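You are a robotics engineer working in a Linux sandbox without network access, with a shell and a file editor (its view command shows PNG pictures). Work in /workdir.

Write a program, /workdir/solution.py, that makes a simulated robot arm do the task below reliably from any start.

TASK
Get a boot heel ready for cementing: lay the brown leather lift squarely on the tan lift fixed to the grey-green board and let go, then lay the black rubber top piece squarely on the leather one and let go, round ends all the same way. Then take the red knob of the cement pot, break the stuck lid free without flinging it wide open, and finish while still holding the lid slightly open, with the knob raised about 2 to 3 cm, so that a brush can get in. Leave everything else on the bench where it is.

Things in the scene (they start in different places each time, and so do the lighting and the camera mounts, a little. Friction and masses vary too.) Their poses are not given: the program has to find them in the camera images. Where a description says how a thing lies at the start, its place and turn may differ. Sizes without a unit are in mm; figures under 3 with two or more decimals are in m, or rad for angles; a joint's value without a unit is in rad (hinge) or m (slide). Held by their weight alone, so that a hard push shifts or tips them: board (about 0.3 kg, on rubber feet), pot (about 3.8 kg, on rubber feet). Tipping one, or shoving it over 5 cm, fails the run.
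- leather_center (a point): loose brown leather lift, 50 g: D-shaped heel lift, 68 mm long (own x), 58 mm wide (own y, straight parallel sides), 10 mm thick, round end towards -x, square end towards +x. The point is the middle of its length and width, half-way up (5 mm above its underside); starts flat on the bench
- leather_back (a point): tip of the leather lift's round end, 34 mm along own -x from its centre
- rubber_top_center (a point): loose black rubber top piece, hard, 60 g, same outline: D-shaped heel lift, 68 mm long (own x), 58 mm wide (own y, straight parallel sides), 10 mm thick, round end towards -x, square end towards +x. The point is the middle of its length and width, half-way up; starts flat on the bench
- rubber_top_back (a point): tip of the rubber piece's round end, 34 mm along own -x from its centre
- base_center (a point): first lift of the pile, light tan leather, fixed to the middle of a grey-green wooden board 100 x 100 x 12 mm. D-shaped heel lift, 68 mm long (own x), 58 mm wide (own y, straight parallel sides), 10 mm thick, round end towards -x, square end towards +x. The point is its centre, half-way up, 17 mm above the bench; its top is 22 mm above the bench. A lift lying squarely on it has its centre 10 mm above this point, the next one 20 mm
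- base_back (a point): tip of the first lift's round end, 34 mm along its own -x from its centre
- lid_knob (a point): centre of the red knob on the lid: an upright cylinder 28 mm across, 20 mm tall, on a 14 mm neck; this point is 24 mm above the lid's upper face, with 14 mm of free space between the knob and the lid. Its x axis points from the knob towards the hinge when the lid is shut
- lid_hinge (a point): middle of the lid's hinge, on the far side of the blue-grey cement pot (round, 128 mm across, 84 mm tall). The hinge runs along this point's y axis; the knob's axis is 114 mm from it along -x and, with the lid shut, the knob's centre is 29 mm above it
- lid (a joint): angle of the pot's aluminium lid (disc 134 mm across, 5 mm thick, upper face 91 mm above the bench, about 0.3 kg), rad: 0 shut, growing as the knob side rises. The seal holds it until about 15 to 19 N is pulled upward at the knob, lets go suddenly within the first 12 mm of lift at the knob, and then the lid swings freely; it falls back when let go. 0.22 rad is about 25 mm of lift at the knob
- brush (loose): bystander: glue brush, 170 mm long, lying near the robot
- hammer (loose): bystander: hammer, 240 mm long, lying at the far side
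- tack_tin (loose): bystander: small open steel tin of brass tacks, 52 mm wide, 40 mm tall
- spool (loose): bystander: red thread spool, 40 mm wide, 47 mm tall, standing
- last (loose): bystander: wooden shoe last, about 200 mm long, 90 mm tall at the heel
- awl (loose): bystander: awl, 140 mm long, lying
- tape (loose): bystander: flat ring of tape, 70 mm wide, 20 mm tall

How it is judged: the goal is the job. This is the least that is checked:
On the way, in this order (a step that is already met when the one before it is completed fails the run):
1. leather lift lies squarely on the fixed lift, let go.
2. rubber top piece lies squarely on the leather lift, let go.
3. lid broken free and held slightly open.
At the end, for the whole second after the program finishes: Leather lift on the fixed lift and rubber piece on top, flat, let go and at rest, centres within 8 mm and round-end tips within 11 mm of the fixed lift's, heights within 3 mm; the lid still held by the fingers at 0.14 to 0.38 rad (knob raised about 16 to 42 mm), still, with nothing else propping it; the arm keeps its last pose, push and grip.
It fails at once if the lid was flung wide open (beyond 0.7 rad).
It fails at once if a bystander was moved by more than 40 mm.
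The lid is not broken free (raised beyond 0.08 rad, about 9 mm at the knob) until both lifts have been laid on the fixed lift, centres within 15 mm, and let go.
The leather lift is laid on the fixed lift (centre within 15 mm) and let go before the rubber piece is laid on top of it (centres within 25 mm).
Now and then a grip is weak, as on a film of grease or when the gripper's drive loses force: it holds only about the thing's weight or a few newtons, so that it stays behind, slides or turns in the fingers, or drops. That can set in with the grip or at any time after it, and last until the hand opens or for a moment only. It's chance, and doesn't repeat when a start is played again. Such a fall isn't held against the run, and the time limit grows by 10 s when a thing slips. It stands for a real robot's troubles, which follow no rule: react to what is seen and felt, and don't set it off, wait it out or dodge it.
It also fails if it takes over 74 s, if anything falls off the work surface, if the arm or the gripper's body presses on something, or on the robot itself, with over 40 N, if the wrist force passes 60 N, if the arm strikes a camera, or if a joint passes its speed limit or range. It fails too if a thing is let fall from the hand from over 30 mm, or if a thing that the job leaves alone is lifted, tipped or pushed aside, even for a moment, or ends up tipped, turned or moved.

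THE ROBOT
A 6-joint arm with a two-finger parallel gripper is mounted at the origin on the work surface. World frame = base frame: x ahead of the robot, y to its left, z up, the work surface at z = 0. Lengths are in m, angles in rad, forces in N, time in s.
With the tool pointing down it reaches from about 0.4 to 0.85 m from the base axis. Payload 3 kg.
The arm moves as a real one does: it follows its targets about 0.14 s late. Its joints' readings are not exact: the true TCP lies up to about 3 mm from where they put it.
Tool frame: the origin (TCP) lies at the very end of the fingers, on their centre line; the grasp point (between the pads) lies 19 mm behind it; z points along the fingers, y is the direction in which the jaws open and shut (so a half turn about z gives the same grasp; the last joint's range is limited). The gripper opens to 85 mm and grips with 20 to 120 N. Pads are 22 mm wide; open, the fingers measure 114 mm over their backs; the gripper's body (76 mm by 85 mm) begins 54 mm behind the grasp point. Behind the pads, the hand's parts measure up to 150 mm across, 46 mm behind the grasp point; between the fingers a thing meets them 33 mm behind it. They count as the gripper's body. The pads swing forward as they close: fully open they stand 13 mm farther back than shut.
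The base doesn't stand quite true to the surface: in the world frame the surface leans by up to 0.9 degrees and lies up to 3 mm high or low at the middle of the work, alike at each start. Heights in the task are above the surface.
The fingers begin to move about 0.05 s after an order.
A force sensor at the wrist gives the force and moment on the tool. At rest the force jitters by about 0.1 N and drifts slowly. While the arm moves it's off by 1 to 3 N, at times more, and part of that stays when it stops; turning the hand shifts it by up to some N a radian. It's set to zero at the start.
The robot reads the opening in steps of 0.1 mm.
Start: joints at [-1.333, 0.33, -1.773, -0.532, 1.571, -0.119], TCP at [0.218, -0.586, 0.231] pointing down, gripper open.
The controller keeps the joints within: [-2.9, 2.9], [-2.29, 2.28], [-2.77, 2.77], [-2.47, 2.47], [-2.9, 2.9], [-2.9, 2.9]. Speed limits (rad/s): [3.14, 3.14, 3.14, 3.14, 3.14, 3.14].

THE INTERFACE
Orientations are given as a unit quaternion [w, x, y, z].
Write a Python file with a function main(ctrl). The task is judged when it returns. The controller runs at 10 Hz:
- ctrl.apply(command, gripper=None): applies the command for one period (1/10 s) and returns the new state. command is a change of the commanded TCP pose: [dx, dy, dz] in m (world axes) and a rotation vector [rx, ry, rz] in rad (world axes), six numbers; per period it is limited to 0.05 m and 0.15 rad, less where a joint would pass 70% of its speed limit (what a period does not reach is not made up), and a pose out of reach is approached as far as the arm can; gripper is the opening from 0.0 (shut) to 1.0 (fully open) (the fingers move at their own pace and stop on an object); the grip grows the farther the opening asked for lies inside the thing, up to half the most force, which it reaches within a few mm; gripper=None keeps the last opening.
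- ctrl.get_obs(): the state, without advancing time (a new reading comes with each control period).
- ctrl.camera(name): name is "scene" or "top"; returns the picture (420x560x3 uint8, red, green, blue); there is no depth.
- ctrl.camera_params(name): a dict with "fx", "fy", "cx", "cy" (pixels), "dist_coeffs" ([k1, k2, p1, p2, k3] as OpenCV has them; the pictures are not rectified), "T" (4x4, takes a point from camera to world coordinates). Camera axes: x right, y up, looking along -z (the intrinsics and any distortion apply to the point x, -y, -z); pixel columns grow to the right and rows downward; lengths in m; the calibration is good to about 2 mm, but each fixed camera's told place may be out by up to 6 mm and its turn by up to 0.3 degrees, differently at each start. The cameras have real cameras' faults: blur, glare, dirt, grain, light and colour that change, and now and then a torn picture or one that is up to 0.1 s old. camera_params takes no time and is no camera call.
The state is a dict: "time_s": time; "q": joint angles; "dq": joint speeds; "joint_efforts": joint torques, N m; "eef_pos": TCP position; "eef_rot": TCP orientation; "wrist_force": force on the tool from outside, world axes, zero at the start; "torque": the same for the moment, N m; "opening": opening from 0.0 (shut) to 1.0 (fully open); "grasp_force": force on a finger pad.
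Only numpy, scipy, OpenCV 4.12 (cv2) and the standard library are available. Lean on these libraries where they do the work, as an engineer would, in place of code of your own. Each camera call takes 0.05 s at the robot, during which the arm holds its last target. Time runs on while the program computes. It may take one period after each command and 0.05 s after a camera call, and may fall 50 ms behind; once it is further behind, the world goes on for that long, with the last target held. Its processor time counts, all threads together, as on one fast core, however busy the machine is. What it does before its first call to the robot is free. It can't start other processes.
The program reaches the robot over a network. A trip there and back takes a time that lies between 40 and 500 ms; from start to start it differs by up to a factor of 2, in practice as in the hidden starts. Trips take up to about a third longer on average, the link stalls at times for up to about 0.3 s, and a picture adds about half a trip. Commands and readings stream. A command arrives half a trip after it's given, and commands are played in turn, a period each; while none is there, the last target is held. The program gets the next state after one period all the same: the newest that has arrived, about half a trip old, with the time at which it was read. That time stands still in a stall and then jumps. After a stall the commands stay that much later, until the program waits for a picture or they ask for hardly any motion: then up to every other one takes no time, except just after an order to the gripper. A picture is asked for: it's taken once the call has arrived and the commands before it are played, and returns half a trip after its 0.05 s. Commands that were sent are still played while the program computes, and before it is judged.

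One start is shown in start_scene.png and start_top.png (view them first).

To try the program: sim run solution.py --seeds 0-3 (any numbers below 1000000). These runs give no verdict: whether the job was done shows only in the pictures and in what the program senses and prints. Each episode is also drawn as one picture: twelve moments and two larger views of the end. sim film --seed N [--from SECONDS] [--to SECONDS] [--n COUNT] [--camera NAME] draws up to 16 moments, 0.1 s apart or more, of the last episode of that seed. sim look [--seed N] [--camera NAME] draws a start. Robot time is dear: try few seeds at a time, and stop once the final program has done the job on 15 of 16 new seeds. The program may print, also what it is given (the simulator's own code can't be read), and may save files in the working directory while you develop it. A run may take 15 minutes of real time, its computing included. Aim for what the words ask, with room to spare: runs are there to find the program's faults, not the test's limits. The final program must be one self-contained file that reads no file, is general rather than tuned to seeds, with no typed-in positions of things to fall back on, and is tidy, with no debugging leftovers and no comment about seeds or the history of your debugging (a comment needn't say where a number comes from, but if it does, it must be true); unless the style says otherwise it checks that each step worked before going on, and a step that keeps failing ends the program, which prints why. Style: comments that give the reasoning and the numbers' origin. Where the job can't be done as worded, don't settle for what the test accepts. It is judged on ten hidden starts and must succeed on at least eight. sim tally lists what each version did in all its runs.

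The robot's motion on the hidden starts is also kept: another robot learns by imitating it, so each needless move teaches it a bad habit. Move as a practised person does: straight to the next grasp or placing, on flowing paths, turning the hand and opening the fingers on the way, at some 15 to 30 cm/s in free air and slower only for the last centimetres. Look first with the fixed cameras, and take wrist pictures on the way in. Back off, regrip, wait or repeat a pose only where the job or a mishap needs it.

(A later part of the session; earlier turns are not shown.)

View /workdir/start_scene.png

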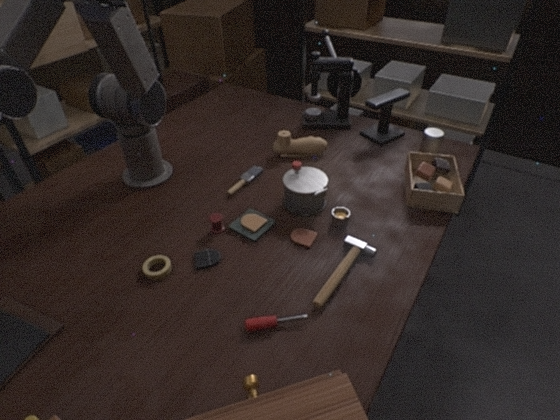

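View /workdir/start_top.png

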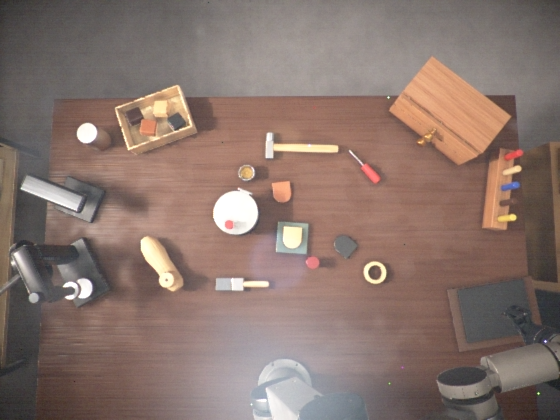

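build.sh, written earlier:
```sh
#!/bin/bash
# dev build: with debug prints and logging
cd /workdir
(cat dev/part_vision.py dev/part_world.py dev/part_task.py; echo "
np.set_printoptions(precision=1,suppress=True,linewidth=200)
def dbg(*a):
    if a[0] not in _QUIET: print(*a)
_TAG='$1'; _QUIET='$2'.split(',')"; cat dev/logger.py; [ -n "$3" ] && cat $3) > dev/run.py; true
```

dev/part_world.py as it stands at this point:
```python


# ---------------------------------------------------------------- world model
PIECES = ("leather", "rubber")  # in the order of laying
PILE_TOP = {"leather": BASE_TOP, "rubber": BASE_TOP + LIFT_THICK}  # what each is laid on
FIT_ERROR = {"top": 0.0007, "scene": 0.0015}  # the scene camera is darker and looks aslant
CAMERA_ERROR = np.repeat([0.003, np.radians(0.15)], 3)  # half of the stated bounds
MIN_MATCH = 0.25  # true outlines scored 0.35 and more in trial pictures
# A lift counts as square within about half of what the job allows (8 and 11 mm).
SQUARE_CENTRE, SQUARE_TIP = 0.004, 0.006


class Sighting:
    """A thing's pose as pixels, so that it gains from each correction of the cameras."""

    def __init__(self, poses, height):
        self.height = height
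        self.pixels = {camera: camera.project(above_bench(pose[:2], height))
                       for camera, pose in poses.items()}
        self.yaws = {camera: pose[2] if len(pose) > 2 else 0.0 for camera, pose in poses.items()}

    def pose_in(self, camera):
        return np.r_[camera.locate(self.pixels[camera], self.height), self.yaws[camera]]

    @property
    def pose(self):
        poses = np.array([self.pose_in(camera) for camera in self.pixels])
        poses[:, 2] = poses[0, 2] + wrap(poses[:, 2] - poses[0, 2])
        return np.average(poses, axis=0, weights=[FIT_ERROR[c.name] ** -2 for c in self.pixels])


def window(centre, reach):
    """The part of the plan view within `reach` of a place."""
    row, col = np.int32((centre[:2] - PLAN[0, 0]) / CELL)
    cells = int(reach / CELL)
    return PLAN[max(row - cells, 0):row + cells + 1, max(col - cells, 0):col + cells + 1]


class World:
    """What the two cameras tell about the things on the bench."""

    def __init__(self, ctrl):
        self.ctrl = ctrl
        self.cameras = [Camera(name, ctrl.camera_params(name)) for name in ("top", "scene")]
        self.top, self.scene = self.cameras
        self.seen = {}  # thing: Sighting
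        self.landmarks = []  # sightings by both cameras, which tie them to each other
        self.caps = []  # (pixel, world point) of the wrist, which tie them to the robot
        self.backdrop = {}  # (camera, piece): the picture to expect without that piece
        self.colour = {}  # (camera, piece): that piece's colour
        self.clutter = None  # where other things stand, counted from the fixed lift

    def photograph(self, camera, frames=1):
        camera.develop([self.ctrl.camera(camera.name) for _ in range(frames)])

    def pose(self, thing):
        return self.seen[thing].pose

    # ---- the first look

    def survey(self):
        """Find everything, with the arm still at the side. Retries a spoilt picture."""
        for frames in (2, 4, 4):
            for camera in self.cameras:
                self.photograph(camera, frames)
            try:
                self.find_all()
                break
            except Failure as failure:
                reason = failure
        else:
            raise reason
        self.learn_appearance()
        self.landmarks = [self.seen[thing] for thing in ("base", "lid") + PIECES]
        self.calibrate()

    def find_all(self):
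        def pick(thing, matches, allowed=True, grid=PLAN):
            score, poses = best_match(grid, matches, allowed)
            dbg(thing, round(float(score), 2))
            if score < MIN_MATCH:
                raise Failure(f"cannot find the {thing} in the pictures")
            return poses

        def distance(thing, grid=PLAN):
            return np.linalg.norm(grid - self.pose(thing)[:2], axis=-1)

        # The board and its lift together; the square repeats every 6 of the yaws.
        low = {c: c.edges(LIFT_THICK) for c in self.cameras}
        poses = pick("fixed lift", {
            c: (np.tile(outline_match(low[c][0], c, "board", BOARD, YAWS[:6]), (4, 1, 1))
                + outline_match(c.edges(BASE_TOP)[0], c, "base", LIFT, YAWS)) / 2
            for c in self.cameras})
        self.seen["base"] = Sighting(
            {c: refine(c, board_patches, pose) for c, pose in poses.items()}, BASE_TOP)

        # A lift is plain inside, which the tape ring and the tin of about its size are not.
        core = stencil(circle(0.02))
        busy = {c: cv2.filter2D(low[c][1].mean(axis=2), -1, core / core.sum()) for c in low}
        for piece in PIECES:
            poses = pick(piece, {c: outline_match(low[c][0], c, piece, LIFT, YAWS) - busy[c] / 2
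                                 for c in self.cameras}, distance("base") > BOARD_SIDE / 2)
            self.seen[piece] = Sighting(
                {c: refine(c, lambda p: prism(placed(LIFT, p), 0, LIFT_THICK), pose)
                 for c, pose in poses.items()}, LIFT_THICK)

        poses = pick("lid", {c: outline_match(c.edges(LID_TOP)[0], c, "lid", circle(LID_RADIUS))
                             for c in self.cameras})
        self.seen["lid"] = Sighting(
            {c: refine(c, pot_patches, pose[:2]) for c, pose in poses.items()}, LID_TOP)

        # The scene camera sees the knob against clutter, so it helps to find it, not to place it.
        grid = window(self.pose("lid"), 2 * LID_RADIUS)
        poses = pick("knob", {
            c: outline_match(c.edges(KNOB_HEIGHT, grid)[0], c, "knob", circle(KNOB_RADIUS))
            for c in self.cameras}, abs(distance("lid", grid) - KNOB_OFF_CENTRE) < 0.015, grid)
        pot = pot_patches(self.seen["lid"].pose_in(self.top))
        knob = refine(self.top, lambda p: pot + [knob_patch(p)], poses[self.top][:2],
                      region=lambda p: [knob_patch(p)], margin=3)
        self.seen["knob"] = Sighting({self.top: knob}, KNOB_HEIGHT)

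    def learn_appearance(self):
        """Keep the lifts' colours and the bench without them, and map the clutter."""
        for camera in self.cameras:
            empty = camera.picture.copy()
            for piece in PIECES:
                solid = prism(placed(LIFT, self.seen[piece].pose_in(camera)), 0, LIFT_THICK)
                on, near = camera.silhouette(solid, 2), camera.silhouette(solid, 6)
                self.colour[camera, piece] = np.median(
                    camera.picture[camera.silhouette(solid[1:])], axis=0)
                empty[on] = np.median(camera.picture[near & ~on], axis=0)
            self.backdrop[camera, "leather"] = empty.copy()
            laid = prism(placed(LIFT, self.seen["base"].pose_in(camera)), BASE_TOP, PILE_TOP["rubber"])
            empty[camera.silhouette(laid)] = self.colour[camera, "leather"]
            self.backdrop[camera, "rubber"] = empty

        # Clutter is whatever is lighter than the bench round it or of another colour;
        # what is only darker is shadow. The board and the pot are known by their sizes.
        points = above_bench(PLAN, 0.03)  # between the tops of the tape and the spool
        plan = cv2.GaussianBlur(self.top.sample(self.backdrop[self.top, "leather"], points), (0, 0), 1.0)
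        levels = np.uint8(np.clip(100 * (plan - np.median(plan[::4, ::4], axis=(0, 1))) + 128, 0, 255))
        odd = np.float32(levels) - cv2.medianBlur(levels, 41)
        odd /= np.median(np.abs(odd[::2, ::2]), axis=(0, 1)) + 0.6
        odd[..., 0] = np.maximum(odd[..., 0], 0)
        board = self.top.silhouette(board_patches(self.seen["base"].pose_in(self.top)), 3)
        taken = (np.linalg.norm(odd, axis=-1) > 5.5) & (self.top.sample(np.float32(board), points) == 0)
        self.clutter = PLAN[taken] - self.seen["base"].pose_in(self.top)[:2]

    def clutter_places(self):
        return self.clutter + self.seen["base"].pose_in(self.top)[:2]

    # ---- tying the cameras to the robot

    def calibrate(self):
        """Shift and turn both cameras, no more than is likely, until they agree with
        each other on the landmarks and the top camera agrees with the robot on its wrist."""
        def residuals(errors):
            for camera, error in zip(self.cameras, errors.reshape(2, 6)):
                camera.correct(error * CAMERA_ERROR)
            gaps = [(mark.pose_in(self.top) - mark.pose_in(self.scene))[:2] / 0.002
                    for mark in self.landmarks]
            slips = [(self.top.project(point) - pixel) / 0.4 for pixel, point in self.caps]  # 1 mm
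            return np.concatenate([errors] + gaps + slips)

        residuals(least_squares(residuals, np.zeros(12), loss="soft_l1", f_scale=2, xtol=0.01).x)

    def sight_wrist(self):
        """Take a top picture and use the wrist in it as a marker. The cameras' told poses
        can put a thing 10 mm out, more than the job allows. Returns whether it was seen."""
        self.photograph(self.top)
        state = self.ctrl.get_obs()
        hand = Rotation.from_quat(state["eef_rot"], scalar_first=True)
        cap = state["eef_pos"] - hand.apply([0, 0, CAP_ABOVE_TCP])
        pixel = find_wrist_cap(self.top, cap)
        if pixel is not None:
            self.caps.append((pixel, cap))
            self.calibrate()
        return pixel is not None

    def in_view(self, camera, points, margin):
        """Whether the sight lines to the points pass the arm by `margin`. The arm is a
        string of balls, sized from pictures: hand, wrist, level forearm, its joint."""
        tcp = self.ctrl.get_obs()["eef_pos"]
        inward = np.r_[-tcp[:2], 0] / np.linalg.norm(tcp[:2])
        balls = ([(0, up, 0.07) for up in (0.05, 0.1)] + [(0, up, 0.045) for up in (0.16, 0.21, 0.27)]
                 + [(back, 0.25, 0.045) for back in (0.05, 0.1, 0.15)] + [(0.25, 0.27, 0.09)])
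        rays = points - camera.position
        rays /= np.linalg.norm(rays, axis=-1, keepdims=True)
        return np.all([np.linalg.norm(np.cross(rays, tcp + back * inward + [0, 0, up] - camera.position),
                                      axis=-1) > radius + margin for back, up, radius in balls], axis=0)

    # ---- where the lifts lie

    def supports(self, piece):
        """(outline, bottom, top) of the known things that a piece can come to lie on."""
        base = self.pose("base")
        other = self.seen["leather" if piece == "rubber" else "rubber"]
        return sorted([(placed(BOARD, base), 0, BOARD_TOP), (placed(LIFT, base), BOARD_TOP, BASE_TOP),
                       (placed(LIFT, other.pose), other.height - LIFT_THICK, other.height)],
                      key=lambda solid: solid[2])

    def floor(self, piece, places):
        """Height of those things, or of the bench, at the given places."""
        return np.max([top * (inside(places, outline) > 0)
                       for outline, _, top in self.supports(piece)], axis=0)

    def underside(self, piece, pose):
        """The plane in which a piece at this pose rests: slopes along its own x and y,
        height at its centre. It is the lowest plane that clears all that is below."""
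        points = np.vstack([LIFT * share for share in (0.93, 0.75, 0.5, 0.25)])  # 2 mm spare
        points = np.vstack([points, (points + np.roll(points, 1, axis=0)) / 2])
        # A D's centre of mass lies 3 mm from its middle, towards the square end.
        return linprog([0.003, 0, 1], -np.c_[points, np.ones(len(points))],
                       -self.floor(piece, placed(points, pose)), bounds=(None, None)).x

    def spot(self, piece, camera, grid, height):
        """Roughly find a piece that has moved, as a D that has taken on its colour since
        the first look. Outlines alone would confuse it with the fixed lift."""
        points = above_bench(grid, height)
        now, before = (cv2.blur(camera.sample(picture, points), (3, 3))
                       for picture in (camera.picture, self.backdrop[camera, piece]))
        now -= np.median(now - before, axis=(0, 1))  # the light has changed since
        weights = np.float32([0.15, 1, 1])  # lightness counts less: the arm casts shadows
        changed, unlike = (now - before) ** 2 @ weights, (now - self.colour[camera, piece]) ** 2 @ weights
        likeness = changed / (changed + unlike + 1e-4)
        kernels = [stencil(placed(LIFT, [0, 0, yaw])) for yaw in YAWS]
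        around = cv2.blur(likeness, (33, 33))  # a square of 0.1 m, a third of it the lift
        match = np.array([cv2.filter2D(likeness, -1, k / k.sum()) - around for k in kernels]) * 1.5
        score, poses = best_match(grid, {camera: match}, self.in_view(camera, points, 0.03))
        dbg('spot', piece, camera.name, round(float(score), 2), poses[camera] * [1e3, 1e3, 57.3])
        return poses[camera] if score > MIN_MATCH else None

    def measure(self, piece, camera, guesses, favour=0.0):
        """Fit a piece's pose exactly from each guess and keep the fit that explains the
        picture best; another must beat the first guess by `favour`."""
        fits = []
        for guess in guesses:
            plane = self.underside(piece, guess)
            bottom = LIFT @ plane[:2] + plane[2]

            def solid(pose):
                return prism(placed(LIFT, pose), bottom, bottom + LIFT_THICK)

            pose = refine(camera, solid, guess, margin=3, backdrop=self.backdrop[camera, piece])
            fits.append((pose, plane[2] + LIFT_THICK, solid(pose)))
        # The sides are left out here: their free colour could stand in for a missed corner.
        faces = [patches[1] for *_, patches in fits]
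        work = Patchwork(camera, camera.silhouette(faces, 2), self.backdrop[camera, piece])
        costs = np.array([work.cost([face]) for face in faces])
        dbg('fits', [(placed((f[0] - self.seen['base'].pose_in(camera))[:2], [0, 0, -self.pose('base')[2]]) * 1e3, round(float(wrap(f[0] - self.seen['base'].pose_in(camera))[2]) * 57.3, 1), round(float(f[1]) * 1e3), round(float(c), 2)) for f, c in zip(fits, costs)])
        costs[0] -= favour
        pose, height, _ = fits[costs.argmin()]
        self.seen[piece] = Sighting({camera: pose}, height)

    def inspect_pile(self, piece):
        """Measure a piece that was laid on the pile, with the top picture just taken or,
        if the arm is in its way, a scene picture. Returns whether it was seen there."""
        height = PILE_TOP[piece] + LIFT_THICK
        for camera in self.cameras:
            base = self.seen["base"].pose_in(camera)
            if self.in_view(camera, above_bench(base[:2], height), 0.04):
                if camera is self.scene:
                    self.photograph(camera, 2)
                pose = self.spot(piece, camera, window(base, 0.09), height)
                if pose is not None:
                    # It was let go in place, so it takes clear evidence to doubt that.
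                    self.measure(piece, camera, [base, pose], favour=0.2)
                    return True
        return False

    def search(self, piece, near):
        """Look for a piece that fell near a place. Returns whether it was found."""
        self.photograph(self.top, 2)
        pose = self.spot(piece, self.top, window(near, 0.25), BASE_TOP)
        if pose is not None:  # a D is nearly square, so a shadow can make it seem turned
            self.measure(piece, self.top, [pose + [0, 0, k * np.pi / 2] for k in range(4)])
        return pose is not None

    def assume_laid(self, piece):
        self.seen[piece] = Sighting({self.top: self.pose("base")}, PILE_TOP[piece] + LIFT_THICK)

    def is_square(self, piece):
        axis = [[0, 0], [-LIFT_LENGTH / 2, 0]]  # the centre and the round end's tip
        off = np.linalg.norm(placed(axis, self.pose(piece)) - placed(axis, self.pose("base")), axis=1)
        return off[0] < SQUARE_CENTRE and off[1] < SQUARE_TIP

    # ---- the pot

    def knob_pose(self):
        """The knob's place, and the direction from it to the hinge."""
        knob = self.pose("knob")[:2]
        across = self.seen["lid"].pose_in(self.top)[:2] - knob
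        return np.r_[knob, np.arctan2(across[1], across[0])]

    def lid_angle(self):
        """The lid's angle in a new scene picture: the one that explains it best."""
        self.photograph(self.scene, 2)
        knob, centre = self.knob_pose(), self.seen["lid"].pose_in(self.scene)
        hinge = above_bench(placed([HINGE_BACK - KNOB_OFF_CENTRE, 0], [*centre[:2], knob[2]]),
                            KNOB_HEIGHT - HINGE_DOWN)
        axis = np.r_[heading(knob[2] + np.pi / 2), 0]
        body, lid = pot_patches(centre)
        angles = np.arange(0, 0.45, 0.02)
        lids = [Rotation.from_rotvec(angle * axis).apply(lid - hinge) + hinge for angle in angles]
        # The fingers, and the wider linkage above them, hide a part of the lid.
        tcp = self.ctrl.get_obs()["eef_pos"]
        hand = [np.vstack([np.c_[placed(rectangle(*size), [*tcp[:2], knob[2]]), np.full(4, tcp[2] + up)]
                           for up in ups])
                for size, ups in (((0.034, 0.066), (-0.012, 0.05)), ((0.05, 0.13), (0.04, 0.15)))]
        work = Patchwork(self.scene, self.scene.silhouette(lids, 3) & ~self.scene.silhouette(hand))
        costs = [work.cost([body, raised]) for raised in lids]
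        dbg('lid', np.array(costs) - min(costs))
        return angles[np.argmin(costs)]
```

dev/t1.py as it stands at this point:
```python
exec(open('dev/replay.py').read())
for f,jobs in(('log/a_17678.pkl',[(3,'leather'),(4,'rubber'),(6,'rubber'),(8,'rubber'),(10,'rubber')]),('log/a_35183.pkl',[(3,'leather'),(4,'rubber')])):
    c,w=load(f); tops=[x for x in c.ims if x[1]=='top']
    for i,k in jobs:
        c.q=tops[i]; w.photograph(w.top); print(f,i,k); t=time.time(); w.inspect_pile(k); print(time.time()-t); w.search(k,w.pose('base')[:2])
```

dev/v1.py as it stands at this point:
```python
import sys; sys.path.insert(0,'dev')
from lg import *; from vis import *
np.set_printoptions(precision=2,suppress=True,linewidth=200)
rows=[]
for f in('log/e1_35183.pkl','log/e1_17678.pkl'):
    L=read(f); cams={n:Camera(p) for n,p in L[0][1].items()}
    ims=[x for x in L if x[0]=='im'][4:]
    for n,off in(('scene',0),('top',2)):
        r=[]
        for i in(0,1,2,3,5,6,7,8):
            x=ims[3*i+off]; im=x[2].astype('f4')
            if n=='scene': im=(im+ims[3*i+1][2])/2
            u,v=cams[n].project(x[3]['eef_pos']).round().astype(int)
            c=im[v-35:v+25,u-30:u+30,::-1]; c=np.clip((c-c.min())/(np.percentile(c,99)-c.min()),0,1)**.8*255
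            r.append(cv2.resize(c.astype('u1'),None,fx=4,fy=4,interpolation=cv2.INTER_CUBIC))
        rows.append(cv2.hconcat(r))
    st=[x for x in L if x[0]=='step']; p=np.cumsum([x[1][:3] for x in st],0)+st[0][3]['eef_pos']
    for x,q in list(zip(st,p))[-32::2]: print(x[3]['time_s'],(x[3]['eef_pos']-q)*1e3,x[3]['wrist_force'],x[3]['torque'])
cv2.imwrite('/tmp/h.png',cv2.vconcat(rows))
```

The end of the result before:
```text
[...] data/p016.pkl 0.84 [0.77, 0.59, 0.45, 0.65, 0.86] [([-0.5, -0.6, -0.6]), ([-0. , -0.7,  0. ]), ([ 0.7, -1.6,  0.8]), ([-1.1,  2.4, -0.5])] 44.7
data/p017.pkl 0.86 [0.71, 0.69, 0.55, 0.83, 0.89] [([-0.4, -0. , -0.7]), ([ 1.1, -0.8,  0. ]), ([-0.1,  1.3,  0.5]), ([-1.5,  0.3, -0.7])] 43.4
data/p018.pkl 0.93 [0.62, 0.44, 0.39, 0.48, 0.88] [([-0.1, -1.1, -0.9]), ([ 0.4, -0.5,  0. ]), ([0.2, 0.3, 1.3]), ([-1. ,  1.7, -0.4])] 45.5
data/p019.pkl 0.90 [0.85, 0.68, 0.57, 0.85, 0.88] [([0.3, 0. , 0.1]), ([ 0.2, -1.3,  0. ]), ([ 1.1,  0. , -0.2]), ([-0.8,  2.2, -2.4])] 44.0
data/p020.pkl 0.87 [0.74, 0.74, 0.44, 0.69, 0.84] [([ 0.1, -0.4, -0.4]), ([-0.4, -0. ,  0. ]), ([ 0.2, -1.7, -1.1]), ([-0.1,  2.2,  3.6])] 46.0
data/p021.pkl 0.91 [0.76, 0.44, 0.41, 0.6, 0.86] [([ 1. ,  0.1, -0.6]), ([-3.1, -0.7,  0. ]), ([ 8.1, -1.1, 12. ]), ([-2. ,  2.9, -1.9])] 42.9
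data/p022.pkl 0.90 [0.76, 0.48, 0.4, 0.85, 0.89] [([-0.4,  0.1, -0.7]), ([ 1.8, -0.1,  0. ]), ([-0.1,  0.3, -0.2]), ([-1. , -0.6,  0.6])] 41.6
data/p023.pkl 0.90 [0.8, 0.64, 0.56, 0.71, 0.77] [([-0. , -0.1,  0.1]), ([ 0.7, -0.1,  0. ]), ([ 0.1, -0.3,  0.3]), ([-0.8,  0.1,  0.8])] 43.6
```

```bash
cd /workdir; python3 - <<'E'
p='/workdir/dev/part_world.py'; s=open(p).read()
a=s.index("    def measure("); b=s.index("    def inspect_pile")
s=s[:a]+'''    def measure(self, piece, cameras, guesses, favour=0.0):
        """Fit a piece's pose exactly from each guess and keep the fit that explains the
        pictures best; another must beat the first guess by `favour`."""
        sightings, faces = [], {camera: [] for camera in cameras}
        for guess in guesses:
            plane = self.underside(piece, guess)
            bottom = LIFT @ plane[:2] + plane[2]

            def solid(pose):
                return prism(placed(LIFT, pose), bottom, bottom + LIFT_THICK)

            poses = {c: refine(c, solid, guess, margin=3, backdrop=self.backdrop[c, piece])
                     for c in cameras}
            sightings.append(Sighting(poses, plane[2] + LIFT_THICK))
            for camera in cameras:
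                faces[camera].append(solid(poses[camera])[1])
        # Only upper faces are compared: a side's free colour could stand in for a missed corner.
        costs = np.zeros(len(guesses))
        for camera in cameras:
            work = Patchwork(camera, camera.silhouette(faces[camera], 2), self.backdrop[camera, piece])
            costs += [work.cost([face]) for face in faces[camera]]
        dbg('fits', [(placed((f.pose - self.seen['base'].pose_in(cameras[0]))[:2], [0, 0, -self.pose('base')[2]]) * 1e3, round(float(wrap(f.pose - self.pose('base'))[2]) * 57.3, 1), round(float(f.height) * 1e3), round(float(c), 2)) for f, c in zip(sightings, costs)])
        costs[0] -= favour
        self.seen[piece] = sightings[costs.argmin()]

'''+s[b:]
s=s.replace("self.measure(piece, camera, [base, pose]","self.measure(piece, [camera], [base, pose]")
s=s.replace('''        if pose is not None:  # a D is nearly square, so a shadow can make it seem turned
            self.measure(piece, self.top, [pose + [0, 0, k * np.pi / 2] for k in range(4)])
        return pose is not None
''','''        if pose is None:
            return False
        # A D is nearly square and a shadow can make it seem turned: try all four ways.
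        cameras = [self.top]
        if self.in_view(self.scene, above_bench(pose[:2], BASE_TOP), 0.04):
            self.photograph(self.scene, 2)
            cameras.append(self.scene)
        self.measure(piece, cameras, [pose + [0, 0, k * np.pi / 2] for k in range(4)])
        return True
''')
# judge squareness within the camera that made the measurement
s=s.replace('''        off = np.linalg.norm(placed(axis, self.pose(piece)) - placed(axis, self.pose("base")), axis=1)
''','''        seen = self.seen[piece]
        camera = next(iter(seen.pixels))  # within one camera, its errors cancel
        off = np.linalg.norm(placed(axis, seen.pose_in(camera))
                             - placed(axis, self.seen["base"].pose_in(camera)), axis=1)
''').replace('Sighting({self.top: self.pose("base")}, PILE_TOP[piece] + LIFT_THICK)','Sighting({self.top: self.seen["base"].pose_in(self.top)},\n                                    PILE_TOP[piece] + LIFT_THICK)')
open(p,'w').write(s)
E
dev/build.sh b "fixed lift,leather,rubber,lid,knob,close"; sim run dev/run.py --seeds 1-4
```

```text
seed 1: ran (23.65 s, 1.08 s of it while the program computed)
  peaks (forces smoothed over 0.04 s; joint_speed as a share of its limit): {'wrist_N': 29.54, 'joint_speed': 0.47}
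  printed:
    log /workdir/log/b_17678
    options [(1.1, 0), (4.5, 3), (6.2, 1)]
    cap [-0.4  1.6 29.8] 0.63
    hover [-0.8 -0.3  1.3]
    grip leather 54.5 60.4 [-2.6  1.9 12.7] [1.1 0.6 1.3] 5.6667
    set down 1.0 [-0.4 -0.8 -0.5  0.  -0.4 -0.3 -0.3 -0.4 -0.4] [-1.8  1.7  3.6] [ 0.1 -0.3  1.7] 8.3667
    options [(2.1, 0), (4.6, 2), (5.1, 1)]
    cap [ 0.5  1.1 28.3] 0.55
    hover [ 1.1 -0.3  2.3]
    spot leather top 0.78 [693.  -9.  15.]
    fits [(array([-1.3,  0.8]), -0.0, 32, -21.5), (array([-2.7,  0.7]), -0.5, 32, -21.73)]
    grip rubber 55.5 61.3 [-5.  -0.  17.4] [0.1 0.4 1. ] 12.1667
    set down -0.0 [-0.4 -0.8 -0.9 -0.7 -0.7 -0.8 -0.5 -0.5 -0.6 -0.2  2.2] [-2.4  1.6  6.7] [ 0.4 -0.3  2. ] 15.375
    cap [ 0.3 -0.3 29.8] 0.62
    hover [ 2.2 -1.8  3. ]
    spot rubber top 0.71 [696.  -6.  15.]
    fits [(array([-2.3,  1.3]), 0.2, 42, -19.84), (array([-2.4,  1.3]), 0.1, 42, -19.84)]
    swing 25.0 26.0 58.5 [-13.6 -13.2  22.2]
    swing 25.0 26.0 58.6 [ -8.1 -11.3  22.5]
    swing 25.1 26.0 58.9 [ -6.2 -10.6  24. ]
    swing 24.6 25.9 59.3 [ 0.9 -9.6  0.7]
    swing 23.9 25.9 59.5 [10.5 -1.2 -6. ]
    swing 23.0 25.9 59.6 [10.3  1.9 -9.7]
    swing 22.4 25.9 59.7 [  9.4   2.8 -11.9]
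    swing 21.8 25.9 60.0 [  8.2   3.  -13.5]
    swing 21.1 25.9 60.1 [  7.4   1.6 -15.5]
    swing 19.7 25.9 60.8 [  5.2  -1.9 -16.9]
    swing 17.8 25.9 60.9 [  1.7  -6.3 -10.2]
    swing 15.5 25.9 60.8 [ 1.  -7.1 -8.5]
    swing 13.5 25.9 60.7 [ 0.3 -6.  -8.4]
    swing 11.5 25.9 60.6 [ 1.4 -5.4 -9.2]
    swing 9.6 25.9 60.4 [ 2.6 -5.1 -9.2]
    swing 7.4 25.9 60.3 [ 3.2 -5.2 -9.4]
    swing 5.6 25.9 60.2 [ 3.9 -4.7 -9.8]
    swing 4.3 25.9 60.1 [  4.4  -4.3 -10. ]
    swing 3.5 25.9 60.1 [ 4.7 -4.  -9.9]
    swing 2.9 25.9 60.0 [ 5.1 -3.2 -9.7]
    swing 2.3 25.9 60.0 [ 4.  -3.4 -9.9]
    swing 1.8 25.9 60.0 [ 3.3 -4.  -9.6]
    raised 22.8 27.4901876410443 25.86826697892272 [-5.8 -4.9 -4.4] 22.3333
    Done: both lifts lie on the pile and the lid is held ajar.
seed 2: ran (24.67 s, 0.92 s of it while the program computed)
  peaks (forces smoothed over 0.04 s; joint_speed as a share of its limit): {'wrist_N': 35.78, 'joint_speed': 0.58}
  printed:
    log /workdir/log/b_29107
    options [(1.3, 0), (4.5, 3), (6.4, 1)]
    cap [ 2.6 -1.9 31.1] 0.73
    hover [-0.7 -0.2  1.2]
    grip leather 54.9 59.9 [-3.1  2.3 13.1] [-0.8  0.1  0.3] 5.4
    set down -0.0 [-0.3 -0.7 -0.3 -0.6 -0.7 -0.2 -0.8 -0.5 -0.6 -0.3  1.1] [-5.3  1.2 11.2] [-0.2 -0.2  1.7] 8.2083
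    options [(9.2, 3), (9.6, 1)]
    cap [ 2.7  5.7 31.4] 0.7
    hover [1.3 1.5 1.6]
    spot leather top 0.74 [486. -27. 345.]
    fits [(array([-0.1,  1.8]), 0.5, 32, -18.58), (array([-0.1,  1.9]), 0.7, 32, -18.58)]
    grip rubber 65.0 58.0 [-11.7  10.7  30.5] [ 0.3 -0.6  1.2] 12.125
    set down 1.5 [-0.5 -1.  -0.5 -0.4 -0.3 -0.2 -0.1 -0.5] [-1.5 -0.9  2.6] [ 0.  -0.3  1.7] 16.225
    cap [-3.1  0.2 29.3] 0.62
    hover [-0.1 -0.4  1. ]
    spot rubber top 0.71 [486. -33. 345.]
    fits [(array([-0.4, -3.9]), 0.8, 42, -17.0), (array([-0.2, -4.7]), 0.1, 42, -16.99)]
    swing 25.0 26.0 58.4 [ -5.4 -10.5  17.2]
    swing 24.9 26.0 58.4 [ -7.8 -11.1  13. ]
    swing 24.9 26.0 58.6 [ -7.9 -11.1  12.9]
    swing 24.8 26.0 59.2 [-3.3 -9.5  5.5]
    swing 24.3 25.9 59.3 [12.4  1.1 -4.9]
    swing 23.5 25.9 59.4 [10.8  2.6 -6.6]
    swing 22.9 25.9 59.8 [ 8.7  2.1 -9.4]
    swing 21.6 25.9 59.9 [  7.3   3.8 -15.4]
    swing 20.2 25.9 60.3 [  5.3   3.9 -16.1]
    swing 18.6 25.9 61.1 [  1.1   2.7 -10.8]
    swing 15.2 25.9 61.0 [-7.3  0.8 -4.6]
    swing 12.4 25.9 60.8 [-4.9  0.8 -4.8]
    swing 9.8 25.9 60.8 [-2.3  4.7 -6.4]
    swing 7.0 25.9 60.5 [-3.   6.2 -6.1]
    swing 4.7 25.9 60.4 [ 0.3  7.3 -8.1]
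    swing 3.2 25.9 60.4 [ 1.5  7.7 -8.3]
    swing 2.5 25.9 60.4 [ 1.3  7.5 -8.7]
    swing 2.2 25.9 60.4 [ 1.8  7.8 -8.9]
    swing 1.8 25.9 60.4 [ 0.2  7.4 -8.3]
    raised 25.080000000000002 24.191309816604235 25.86826697892272 [-2.1  7.4 -6.9] 23.35
    Done: both lifts lie on the pile and the lid is held ajar.
seed 3: ran (25.45 s, 1.24 s of it while the program computed)
  peaks (forces smoothed over 0.04 s; joint_speed as a share of its limit): {'wrist_N': 29.39, 'joint_speed': 0.38}
  printed:
    log /workdir/log/b_42137
    options [(2.6, 0), (6.0, 1)]
    cap [ 0.5 -1.6 30. ] 0.72
    hover [-0.8 -0.3  1.1]
    grip leather 54.8 59.6 [-3.5  2.9 14. ] [ 0.6 -0.7  1.3] 5.2583
    set down 1.5 [-1.2 -1.1 -0.9 -1.2 -0.9 -0.9 -0.9 -1. ] [-2.9  0.2  2.5] [ 0.1 -0.3  2. ] 9.05
    options [(2.8, 0), (5.7, 3), (9.0, 1)]
    cap [-0.3 -0.1 28.4] 0.77
    hover [ 1.4 -0.2  2.2]
    spot leather top 0.76 [666. -45.   0.]
    fits [(array([-1., -1.]), 0.3, 32, -22.04), (array([-1. , -1.4]), 0.1, 32, -22.14)]
    grip rubber 55.9 55.0 [-27.9  -0.1  37.8] [ 0.1 -0.2  0.9] 13.3167
    set down 0.5 [-1.2 -1.4 -1.2 -0.9 -0.5 -0.5 -0.4 -0.7 -0.7  0.3] [-5.4  1.3  6.2] [ 0.2 -0.3  2. ] 16.8167
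    cap [ 1.8  0.  28.7] 0.68
    hover [ 0.4 -1.4  0.8]
    spot rubber top 0.68 [669. -45.   0.]
    fits [(array([-0.7, -1.6]), 2.7, 42, -18.31), (array([-0.4, -2.2]), 3.1, 42, -18.42)]
    swing 25.0 26.0 58.6 [-6.2  9.2 13.5]
    swing 25.0 26.0 58.6 [-3.8  7.2 13. ]
    swing 25.0 26.0 58.5 [-2.1  5.8 12.5]
    swing 25.0 26.0 59.2 [-1.5  5.2 12.3]
    swing 25.1 25.9 58.9 [-0.4  6.  19.1]
    swing 24.8 25.9 59.2 [10.2 11.2  0.1]
    swing 24.3 25.9 59.6 [12.3  9.6 -5.7]
    swing 23.2 25.9 59.9 [ 12.5   8.6 -11. ]
    swing 22.3 25.9 60.3 [  9.6   5.1 -14.4]
    swing 21.2 25.9 60.5 [  7.3   3.1 -18.2]
    swing 19.9 25.9 61.9 [  4.9   0.9 -18.5]
    swing 17.2 25.9 62.0 [-5.8 -5.1 -6.1]
    swing 13.3 25.9 61.8 [ -8.4 -10.2  -3.9]
    swing 10.7 25.9 61.5 [-3.2 -9.4 -6. ]
    swing 8.6 25.9 61.3 [ 2.3 -7.  -8.5]
    swing 6.4 25.9 61.2 [  5.1  -4.5 -11.1]
    swing 4.4 25.9 61.1 [  6.   -5.2 -10.6]
    swing 3.2 25.9 61.1 [  6.3  -4.3 -10.7]
    swing 2.4 25.9 61.1 [  6.5  -5.2 -10.6]
    swing 2.0 25.9 61.1 [  6.1  -5.2 -11. ]
    swing 1.6 25.9 61.1 [  5.7  -5.4 -10.9]
    raised 25.080000000000002 24.325886292705544 25.86826697892272 [  5.3  -5.3 -10.5] 24.1167
    Done: both lifts lie on the pile and the lid is held ajar.
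seed 4: ran (29.95 s, 1.18 s of it while the program computed)
  peaks (forces smoothed over 0.04 s; joint_speed as a share of its limit): {'wrist_N': 43.25, 'joint_speed': 0.41}
  printed:
    log /workdir/log/b_18734
    options [(0.8, 0), (5.8, 1), (5.9, 3)]
    cap [-4.3  0.  29.1] 0.62
    hover [-0.4 -0.3  0.9]
    grip leather 54.9 60.9 [-2.1  1.2 14.1] [ 0.5 -0.5  1.2] 5.8083
    The leather piece slipped from the fingers.
    spot leather top 0.78 [ 579. -132.  285.]
    fits [(array([ 167.7, -159.5]), -55.9, 10, -42.89), (array([ 167.9, -164.8]), 33.9, 10, -38.85), (array([ 170.3, -163.4]), 123.3, 10, -39.41), (array([ 173.4, -161.9]), -150.4, 10, -39.0)]
    options [(0.7, 0), (5.8, 1), (5.8, 3)]
    cap [-0.5 -0.5 29.6] 0.6
    hover [-0.9 -0.6  0.8]
    grip leather 55.2 61.8 [-5.8  1.3 22.2] [ 0.4 -0.4  1.1] 12.5667
    set down 1.0 [-0.1 -0.7 -0.4 -0.5 -0.5 -0.5 -0.5 -0.4 -0.2] [-3.6  0.1  7.7] [-0.  -0.3  1.8] 15.475
    options [(5.8, 1), (6.6, 0)]
    cap [ 0.4  2.2 28.9] 0.78
    hover [-1.   2.3  0.8]
    spot leather top 0.8 [468.  66. 345.]
    fits [(array([ 0.9, -1. ]), -0.7, 32, -22.11), (array([ 0.9, -1.1]), -1.3, 32, -22.19)]
    grip rubber 65.2 55.3 [-28.4   9.6  39.6] [ 0.5 -0.6  1.3] 19.125
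    set down 1.0 [-1.  -1.2 -0.6 -0.5 -0.8 -0.8 -0.6 -0.8  1.5] [-4.6 -3.1  8.9] [ 0.1 -0.3  1.9] 22.6167
    cap [ 2.9 -1.1 28.6] 0.68
    hover [ 0.5 -0.3  2. ]
    spot rubber top 0.69 [465.  66. 345.]
    fits [(array([ 0.2, -2.6]), -1.4, 42, -18.63), (array([ 0.2, -2.9]), -1.3, 42, -18.65)]
    swing 25.0 26.0 58.2 [-12.3   1.4  18.7]
    swing 24.9 26.0 58.2 [-13.9  -1.   14.8]
    swing 24.9 26.0 58.2 [-13.1  -2.   14.8]
    swing 24.9 25.9 59.2 [-12.   -3.6  14.7]
    swing 24.6 25.9 59.4 [ 9.7  7.3 -4.6]
    swing 23.5 25.9 59.7 [13.2  9.1 -7.6]
    swing 22.8 25.9 59.9 [ 7.3  3.6 -8.4]
    swing 22.3 25.9 60.0 [  6.9   3.1 -12.1]
    swing 21.1 25.9 60.3 [  7.7   3.7 -17.5]
    swing 19.7 25.9 61.2 [  6.1   3.2 -17.3]
    swing 17.5 25.9 61.5 [-0.5 -0.  -9.4]
    swing 13.8 25.9 61.3 [-3.3 -4.2 -6.2]
    swing 11.0 25.9 61.1 [-0.9 -2.5 -6.4]
    swing 8.6 25.9 61.0 [-0.6 -2.4 -8.1]
    swing 5.0 25.9 60.7 [-0.9 -1.7 -7.3]
    swing 1.7 25.9 60.5 [ 0.6 -0.7 -8.9]
    raised 22.8 26.090815994923076 25.86826697892272 [  4.1   2.9 -10. ] 28.6083
    Done: both lifts lie on the pile and the lid is held ajar.
seed 1 drawn, picture: /workdir/pics/film_38_1.png
seed 2 drawn, picture: /workdir/pics/film_38_2.png
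seed 3 drawn, picture: /workdir/pics/film_38_3.png
seed 4 drawn, picture: /workdir/pics/film_38_4.png
4 run
```

```bash
cd /workdir; cat > dev/t2.py <<'E'
exec(open('dev/replay.py').read())
def rgb(p):
    L,a,b=cv2.split(p); g=L-a/3+b/3; return np.exp(cv2.merge([g-b,g,g+a]))
ims=[];lids=[]
for f in sorted(glob.glob('log/b_*'))+['log/a_35183.pkl']:
    c,w=load(f); tops=[x for x in c.ims if x[1]=='top'][2:]
    for x in tops:
        c.q=x; w.photograph(w.top); o=x[3]
        P=o['eef_pos']-Rotation.from_quat(o['eef_rot'],scalar_first=True).apply([0,0,CAP_ABOVE_TCP]); ON=False
        px=find_wrist_cap(w.top,P)
        if px is None: px=w.top.project(P)
        u,v=px.round().astype(int); r=20;z=7
        im=np.clip(rgb(w.top.picture[v-r:v+r,u-r:u+r])-20,0,255).astype('u1'); im=cv2.resize(im,None,fx=z,fy=z,interpolation=cv2.INTER_CUBIC)
        for q in w.top.project(P+np.c_[circle(.029),np.zeros(24)])-w.top.project(P)+px: cv2.circle(im,tuple(((q-[u-r,v-r]+.5)*z).astype(int)),1,(0,255,0),-1)
        ims.append(im)
    sc=[x for x in c.ims if x[1]=='scene']; c.q=sc[-1]; ON=True; ang=w.lid_angle(); w.scene.develop([sc[-1][2],sc[-2][2]])
    knob, centre = w.knob_pose(), w.seen["lid"].pose_in(w.scene)
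    hinge = above_bench(placed([HINGE_BACK - KNOB_OFF_CENTRE, 0], [*centre[:2], knob[2]]),KNOB_HEIGHT - HINGE_DOWN); axis = np.r_[heading(knob[2] + np.pi / 2), 0]
    lid=Rotation.from_rotvec(ang*axis).apply(pot_patches(centre)[1]-hinge)+hinge
    u,v=w.scene.project(above_bench(centre[:2],.1)).round().astype(int); r=32; z=5
    im=rgb(w.scene.picture[v-r:v+r,u-r:u+r]); im=cv2.resize(((im-im.min())/(im.max()-im.min())*255).astype('u1'),None,fx=z,fy=z,interpolation=cv2.INTER_CUBIC)
    for q in cv2.convexHull(np.float32(w.scene.project(lid)))[:,0]: cv2.circle(im,tuple(((q-[u-r,v-r]+.5)*z).astype(int)),1,(0,255,0),-1)
    lids.append(im)
while len(ims)%6: ims.append(ims[0]*0)
A=np.vstack([np.hstack(ims[i:i+6]) for i in range(0,len(ims),6)]); B=np.hstack(lids); B=np.pad(B,((0,0),(0,A.shape[1]-B.shape[1]),(0,0)))
cv2.imwrite('/tmp/h.png',np.vstack([A,B]))
E
OMP_NUM_THREADS=1 python3 dev/t2.py
```

View /tmp/h.png

```text
    lid [1.2 1.1 1.  0.8 0.7 0.6 0.4 0.3 0.1 0.  0.  0.  0.1 0.1 0.3 0.4 0.6 0.7 0.9 1.  1.1 1.2 1.3]
    lid [2.1 1.9 1.7 1.4 1.2 0.9 0.7 0.5 0.3 0.2 0.  0.  0.2 0.5 0.8 1.2 1.4 1.7 1.9 2.1 2.2 2.3 2.4]
    lid [2.8 2.6 2.4 2.2 2.  1.8 1.5 1.2 0.8 0.5 0.1 0.  0.1 0.4 0.8 1.2 1.5 1.8 2.1 2.3 2.5 2.7 2.9]
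    lid [2.4 2.2 2.1 1.9 1.8 1.6 1.3 1.  0.7 0.3 0.  0.  0.2 0.6 1.  1.3 1.6 1.8 2.  2.1 2.3 2.4 2.5]
    lid [2.  1.8 1.7 1.6 1.4 1.3 1.1 0.9 0.7 0.5 0.3 0.1 0.  0.  0.  0.1 0.3 0.6 0.8 1.1 1.3 1.5 1.7]
```

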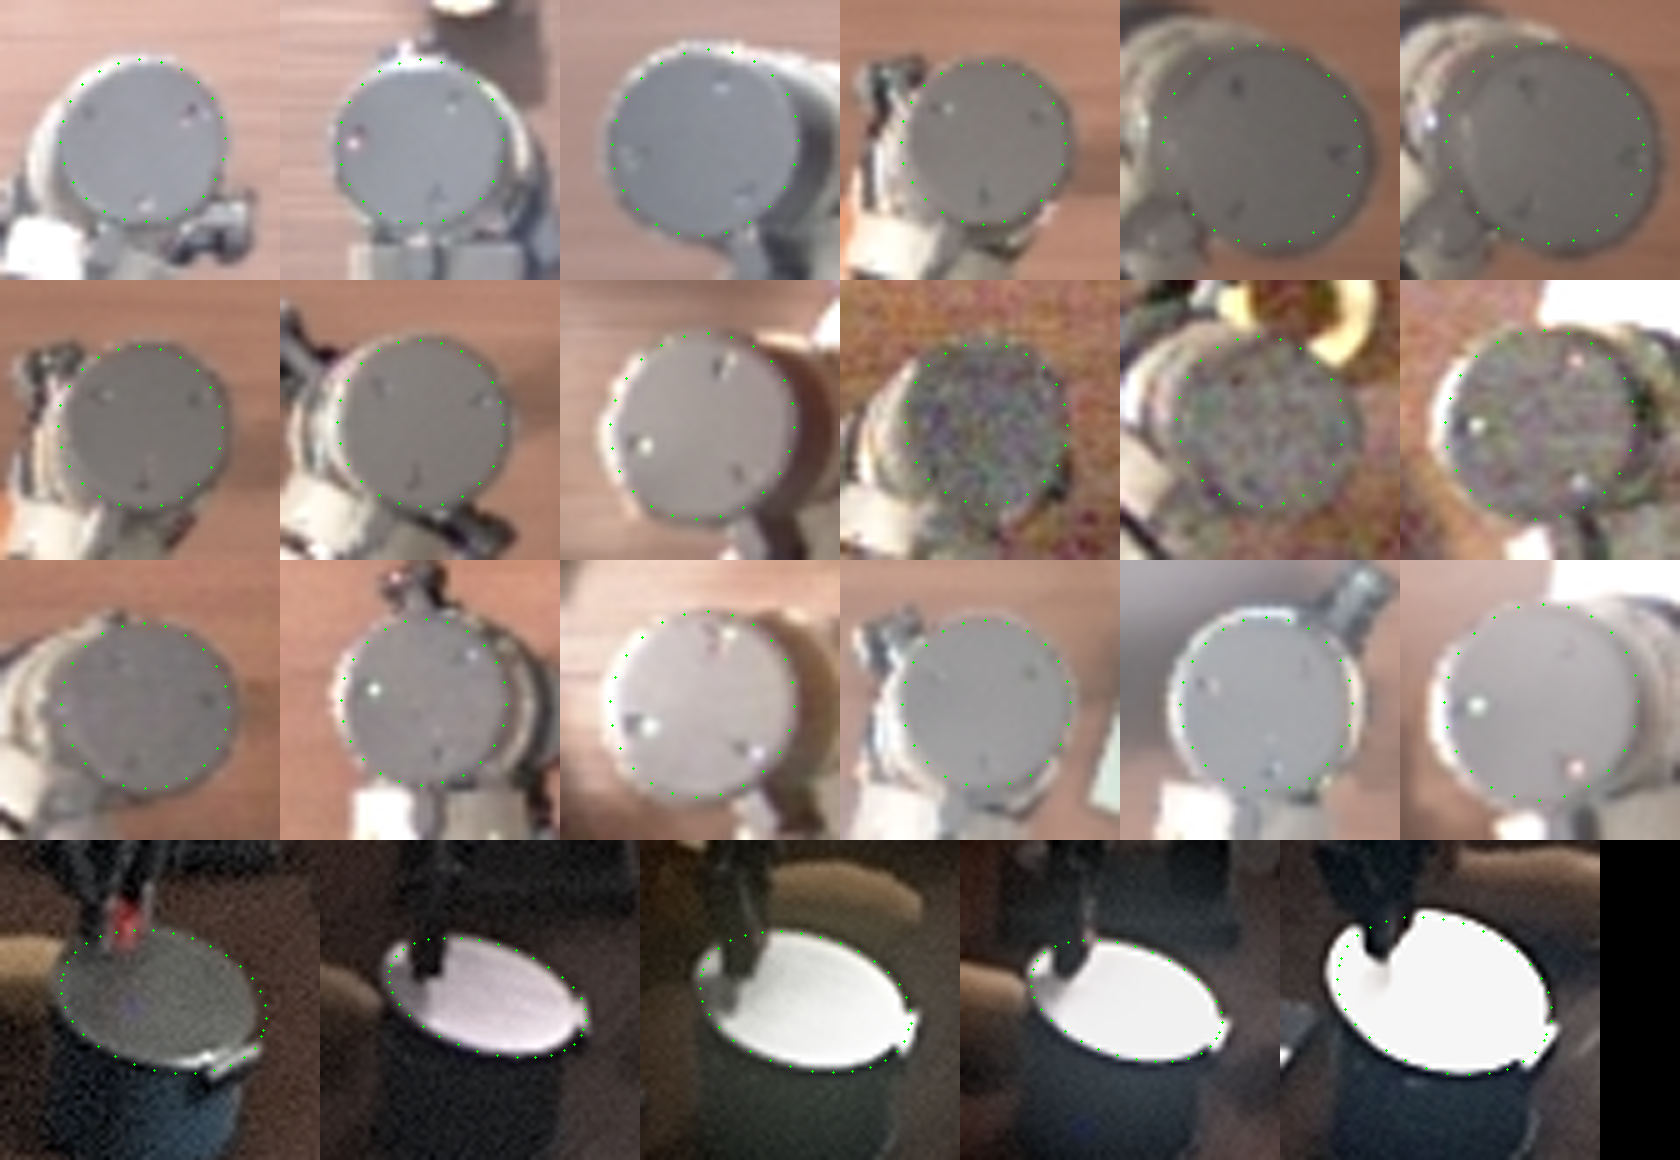

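```bash
cd /workdir; cat > dev/t3.py <<'E'
exec(open('dev/replay.py').read())
import copy
from scipy.optimize import minimize
D=[]
for f in sorted(glob.glob('log/*.pkl')):
    c,w=load(f); ON=False; tops=[x for x in c.ims if x[1]=='top'][2:]
    for x in tops:
        o=x[3]; R=Rotation.from_quat(o['eef_rot'],scalar_first=True); ax=-R.apply([0,0,1])
        if ax[2]<.995: continue
        cam=copy.copy(w.top); cam.correct(np.zeros(6)); cam.develop([x[2]])
        P=o['eef_pos']+ax*CAP_ABOVE_TCP; px=find_wrist_cap(cam,P)
        if px is None: continue
        r=np.linalg.solve(cam.projection,[*px,1]); Q=cam.position+r*(P[2]-cam.position[2])/r[2]
        D.append(dict(f=f,cam=cam,o=o,ax=ax,old=(Q-P)[:2],bd=w.backdrop[w.top,'leather'],s=r[:2]/-r[2]))
print(len(D))
def drawer(d,t):
    h0,r0,r1,h1,r2,h2,r3=np.array(t)/1e3; o=d['o']; ring=lambda r,h,p:np.c_[circle(r)+p,np.zeros(24)]+o['eef_pos']+d['ax']*h
    def wrist(p): return [np.vstack([ring(r3,.12,p),ring(r3,h2,p)]),np.vstack([ring(r2,h2,p),ring(r2,h1,p)]),np.vstack([ring(r1,h1,p),ring(r1,h0-.002,p)]),ring(r0,h0,p)]
    def arm(p):
        b=placed(rectangle(.12,.064)-[.06,0],[*p,o['q'][0]])+o['eef_pos'][:2]
        return [np.vstack([np.c_[b,np.full(4,o['eef_pos'][2]+h)] for h in(.235,.255)])]
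    def draw(p):
        W=wrist(p); return W[:2]+arm(p)+W[2:]
    return draw,lambda p:wrist(p)[2:]
def fitall(t):
    for d in D:
        draw,reg=drawer(d,t); d['new']=refine(d['cam'],draw,d['old'],region=reg,margin=3,backdrop=d['bd'])
def consist(k):
    out=[]
    for f in sorted({d['f'] for d in D}):
        S=[d for d in D if d['f']==f]; A=np.array([r for d in S for r in([1,0,d['s'][0],-d['s'][1]],[0,1,d['s'][1],d['s'][0]])]); b=np.concatenate([d[k] for d in S])*1e3
        x=np.linalg.lstsq(A,b)[0]; out.append((f[4:],len(S),x,round(float(np.sqrt(((b-A@x)**2).sum()/(len(b)-4))),2)))
    return out
t=np.array([292,28.5,31.5,262,33,235,37.])
if __name__=='__main__':
  for it in range(3):
    fitall(t)
    Ws=[Patchwork(d['cam'],d['cam'].silhouette(drawer(d,t)[1](d['new']),4),d['bd']) for d in D]
    def cost(u):
        tt=np.r_[t[0],u]; return np.mean([W.cost(drawer(d,tt)[0](d['new'])) for W,d in zip(Ws,D)])
    r=minimize(cost,t[1:],method='Nelder-Mead',options=dict(maxfev=150,initial_simplex=t[1:]+np.vstack([np.zeros(6),np.diag([1,1,8,1.5,10,2])]))); t[1:]=r.x; print(t,r.fun)
  fitall(t)
  for a,b in zip(consist('old'),consist('new')): print(a,b[2:])
E
OMP_NUM_THREADS=1 python3 dev/t3.py
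```

```text
46
[292.   30.   26.6 249.2  34.1 235.3  33.7] -19.780618398486332
[292.   30.2  25.7 246.1  33.9 210.7  32.5] -20.096229790585486
[292.   30.4  25.7 246.3  33.5 211.3  33.2] -20.133184108014806
('a_17678.pkl', 10, array([-2.6,  7.4, -3.7, -3. ]), 0.9) (array([-2.3,  7. , -7.5, -2. ]), 0.71)
('a_35183.pkl', 3, array([ 5.5, -1.3,  0.4, -7.7]), 0.78) (array([ 5.4, -0.3,  3.9, -4.1]), 1.19)
('b_17678.pkl', 3, array([-1.5,  6.5, -5.3, -5.8]), 0.8) (array([-2. ,  6.7, -8. , -6.1]), 0.24)
('b_18734.pkl', 6, array([ -1.7,   2.1, -11.8,  -6.1]), 1.98) (array([-2.6,  0.6, -8.6, -5.5]), 1.87)
('b_29107.pkl', 3, array([ 6.3,  0.4, -5.8, -0.9]), 3.3) (array([ 5.5,  0.7, -4.7, -1.4]), 2.57)
('b_42137.pkl', 3, array([ 1.6, -3.4,  1.2, -3.3]), 0.87) (array([ 0.5, -3.9, -0.6, -2.8]), 0.22)
('e1_17678.pkl', 9, array([-3. ,  7.8, -3. , -3.9]), 0.58) (array([-3.4,  6.9, -4.1, -3. ]), 0.46)
('e1_35183.pkl', 9, array([ 5.5, -1.2, -1.8, -3. ]), 0.65) (array([ 5.2,  0. ,  2. , -5.1]), 0.86)
```

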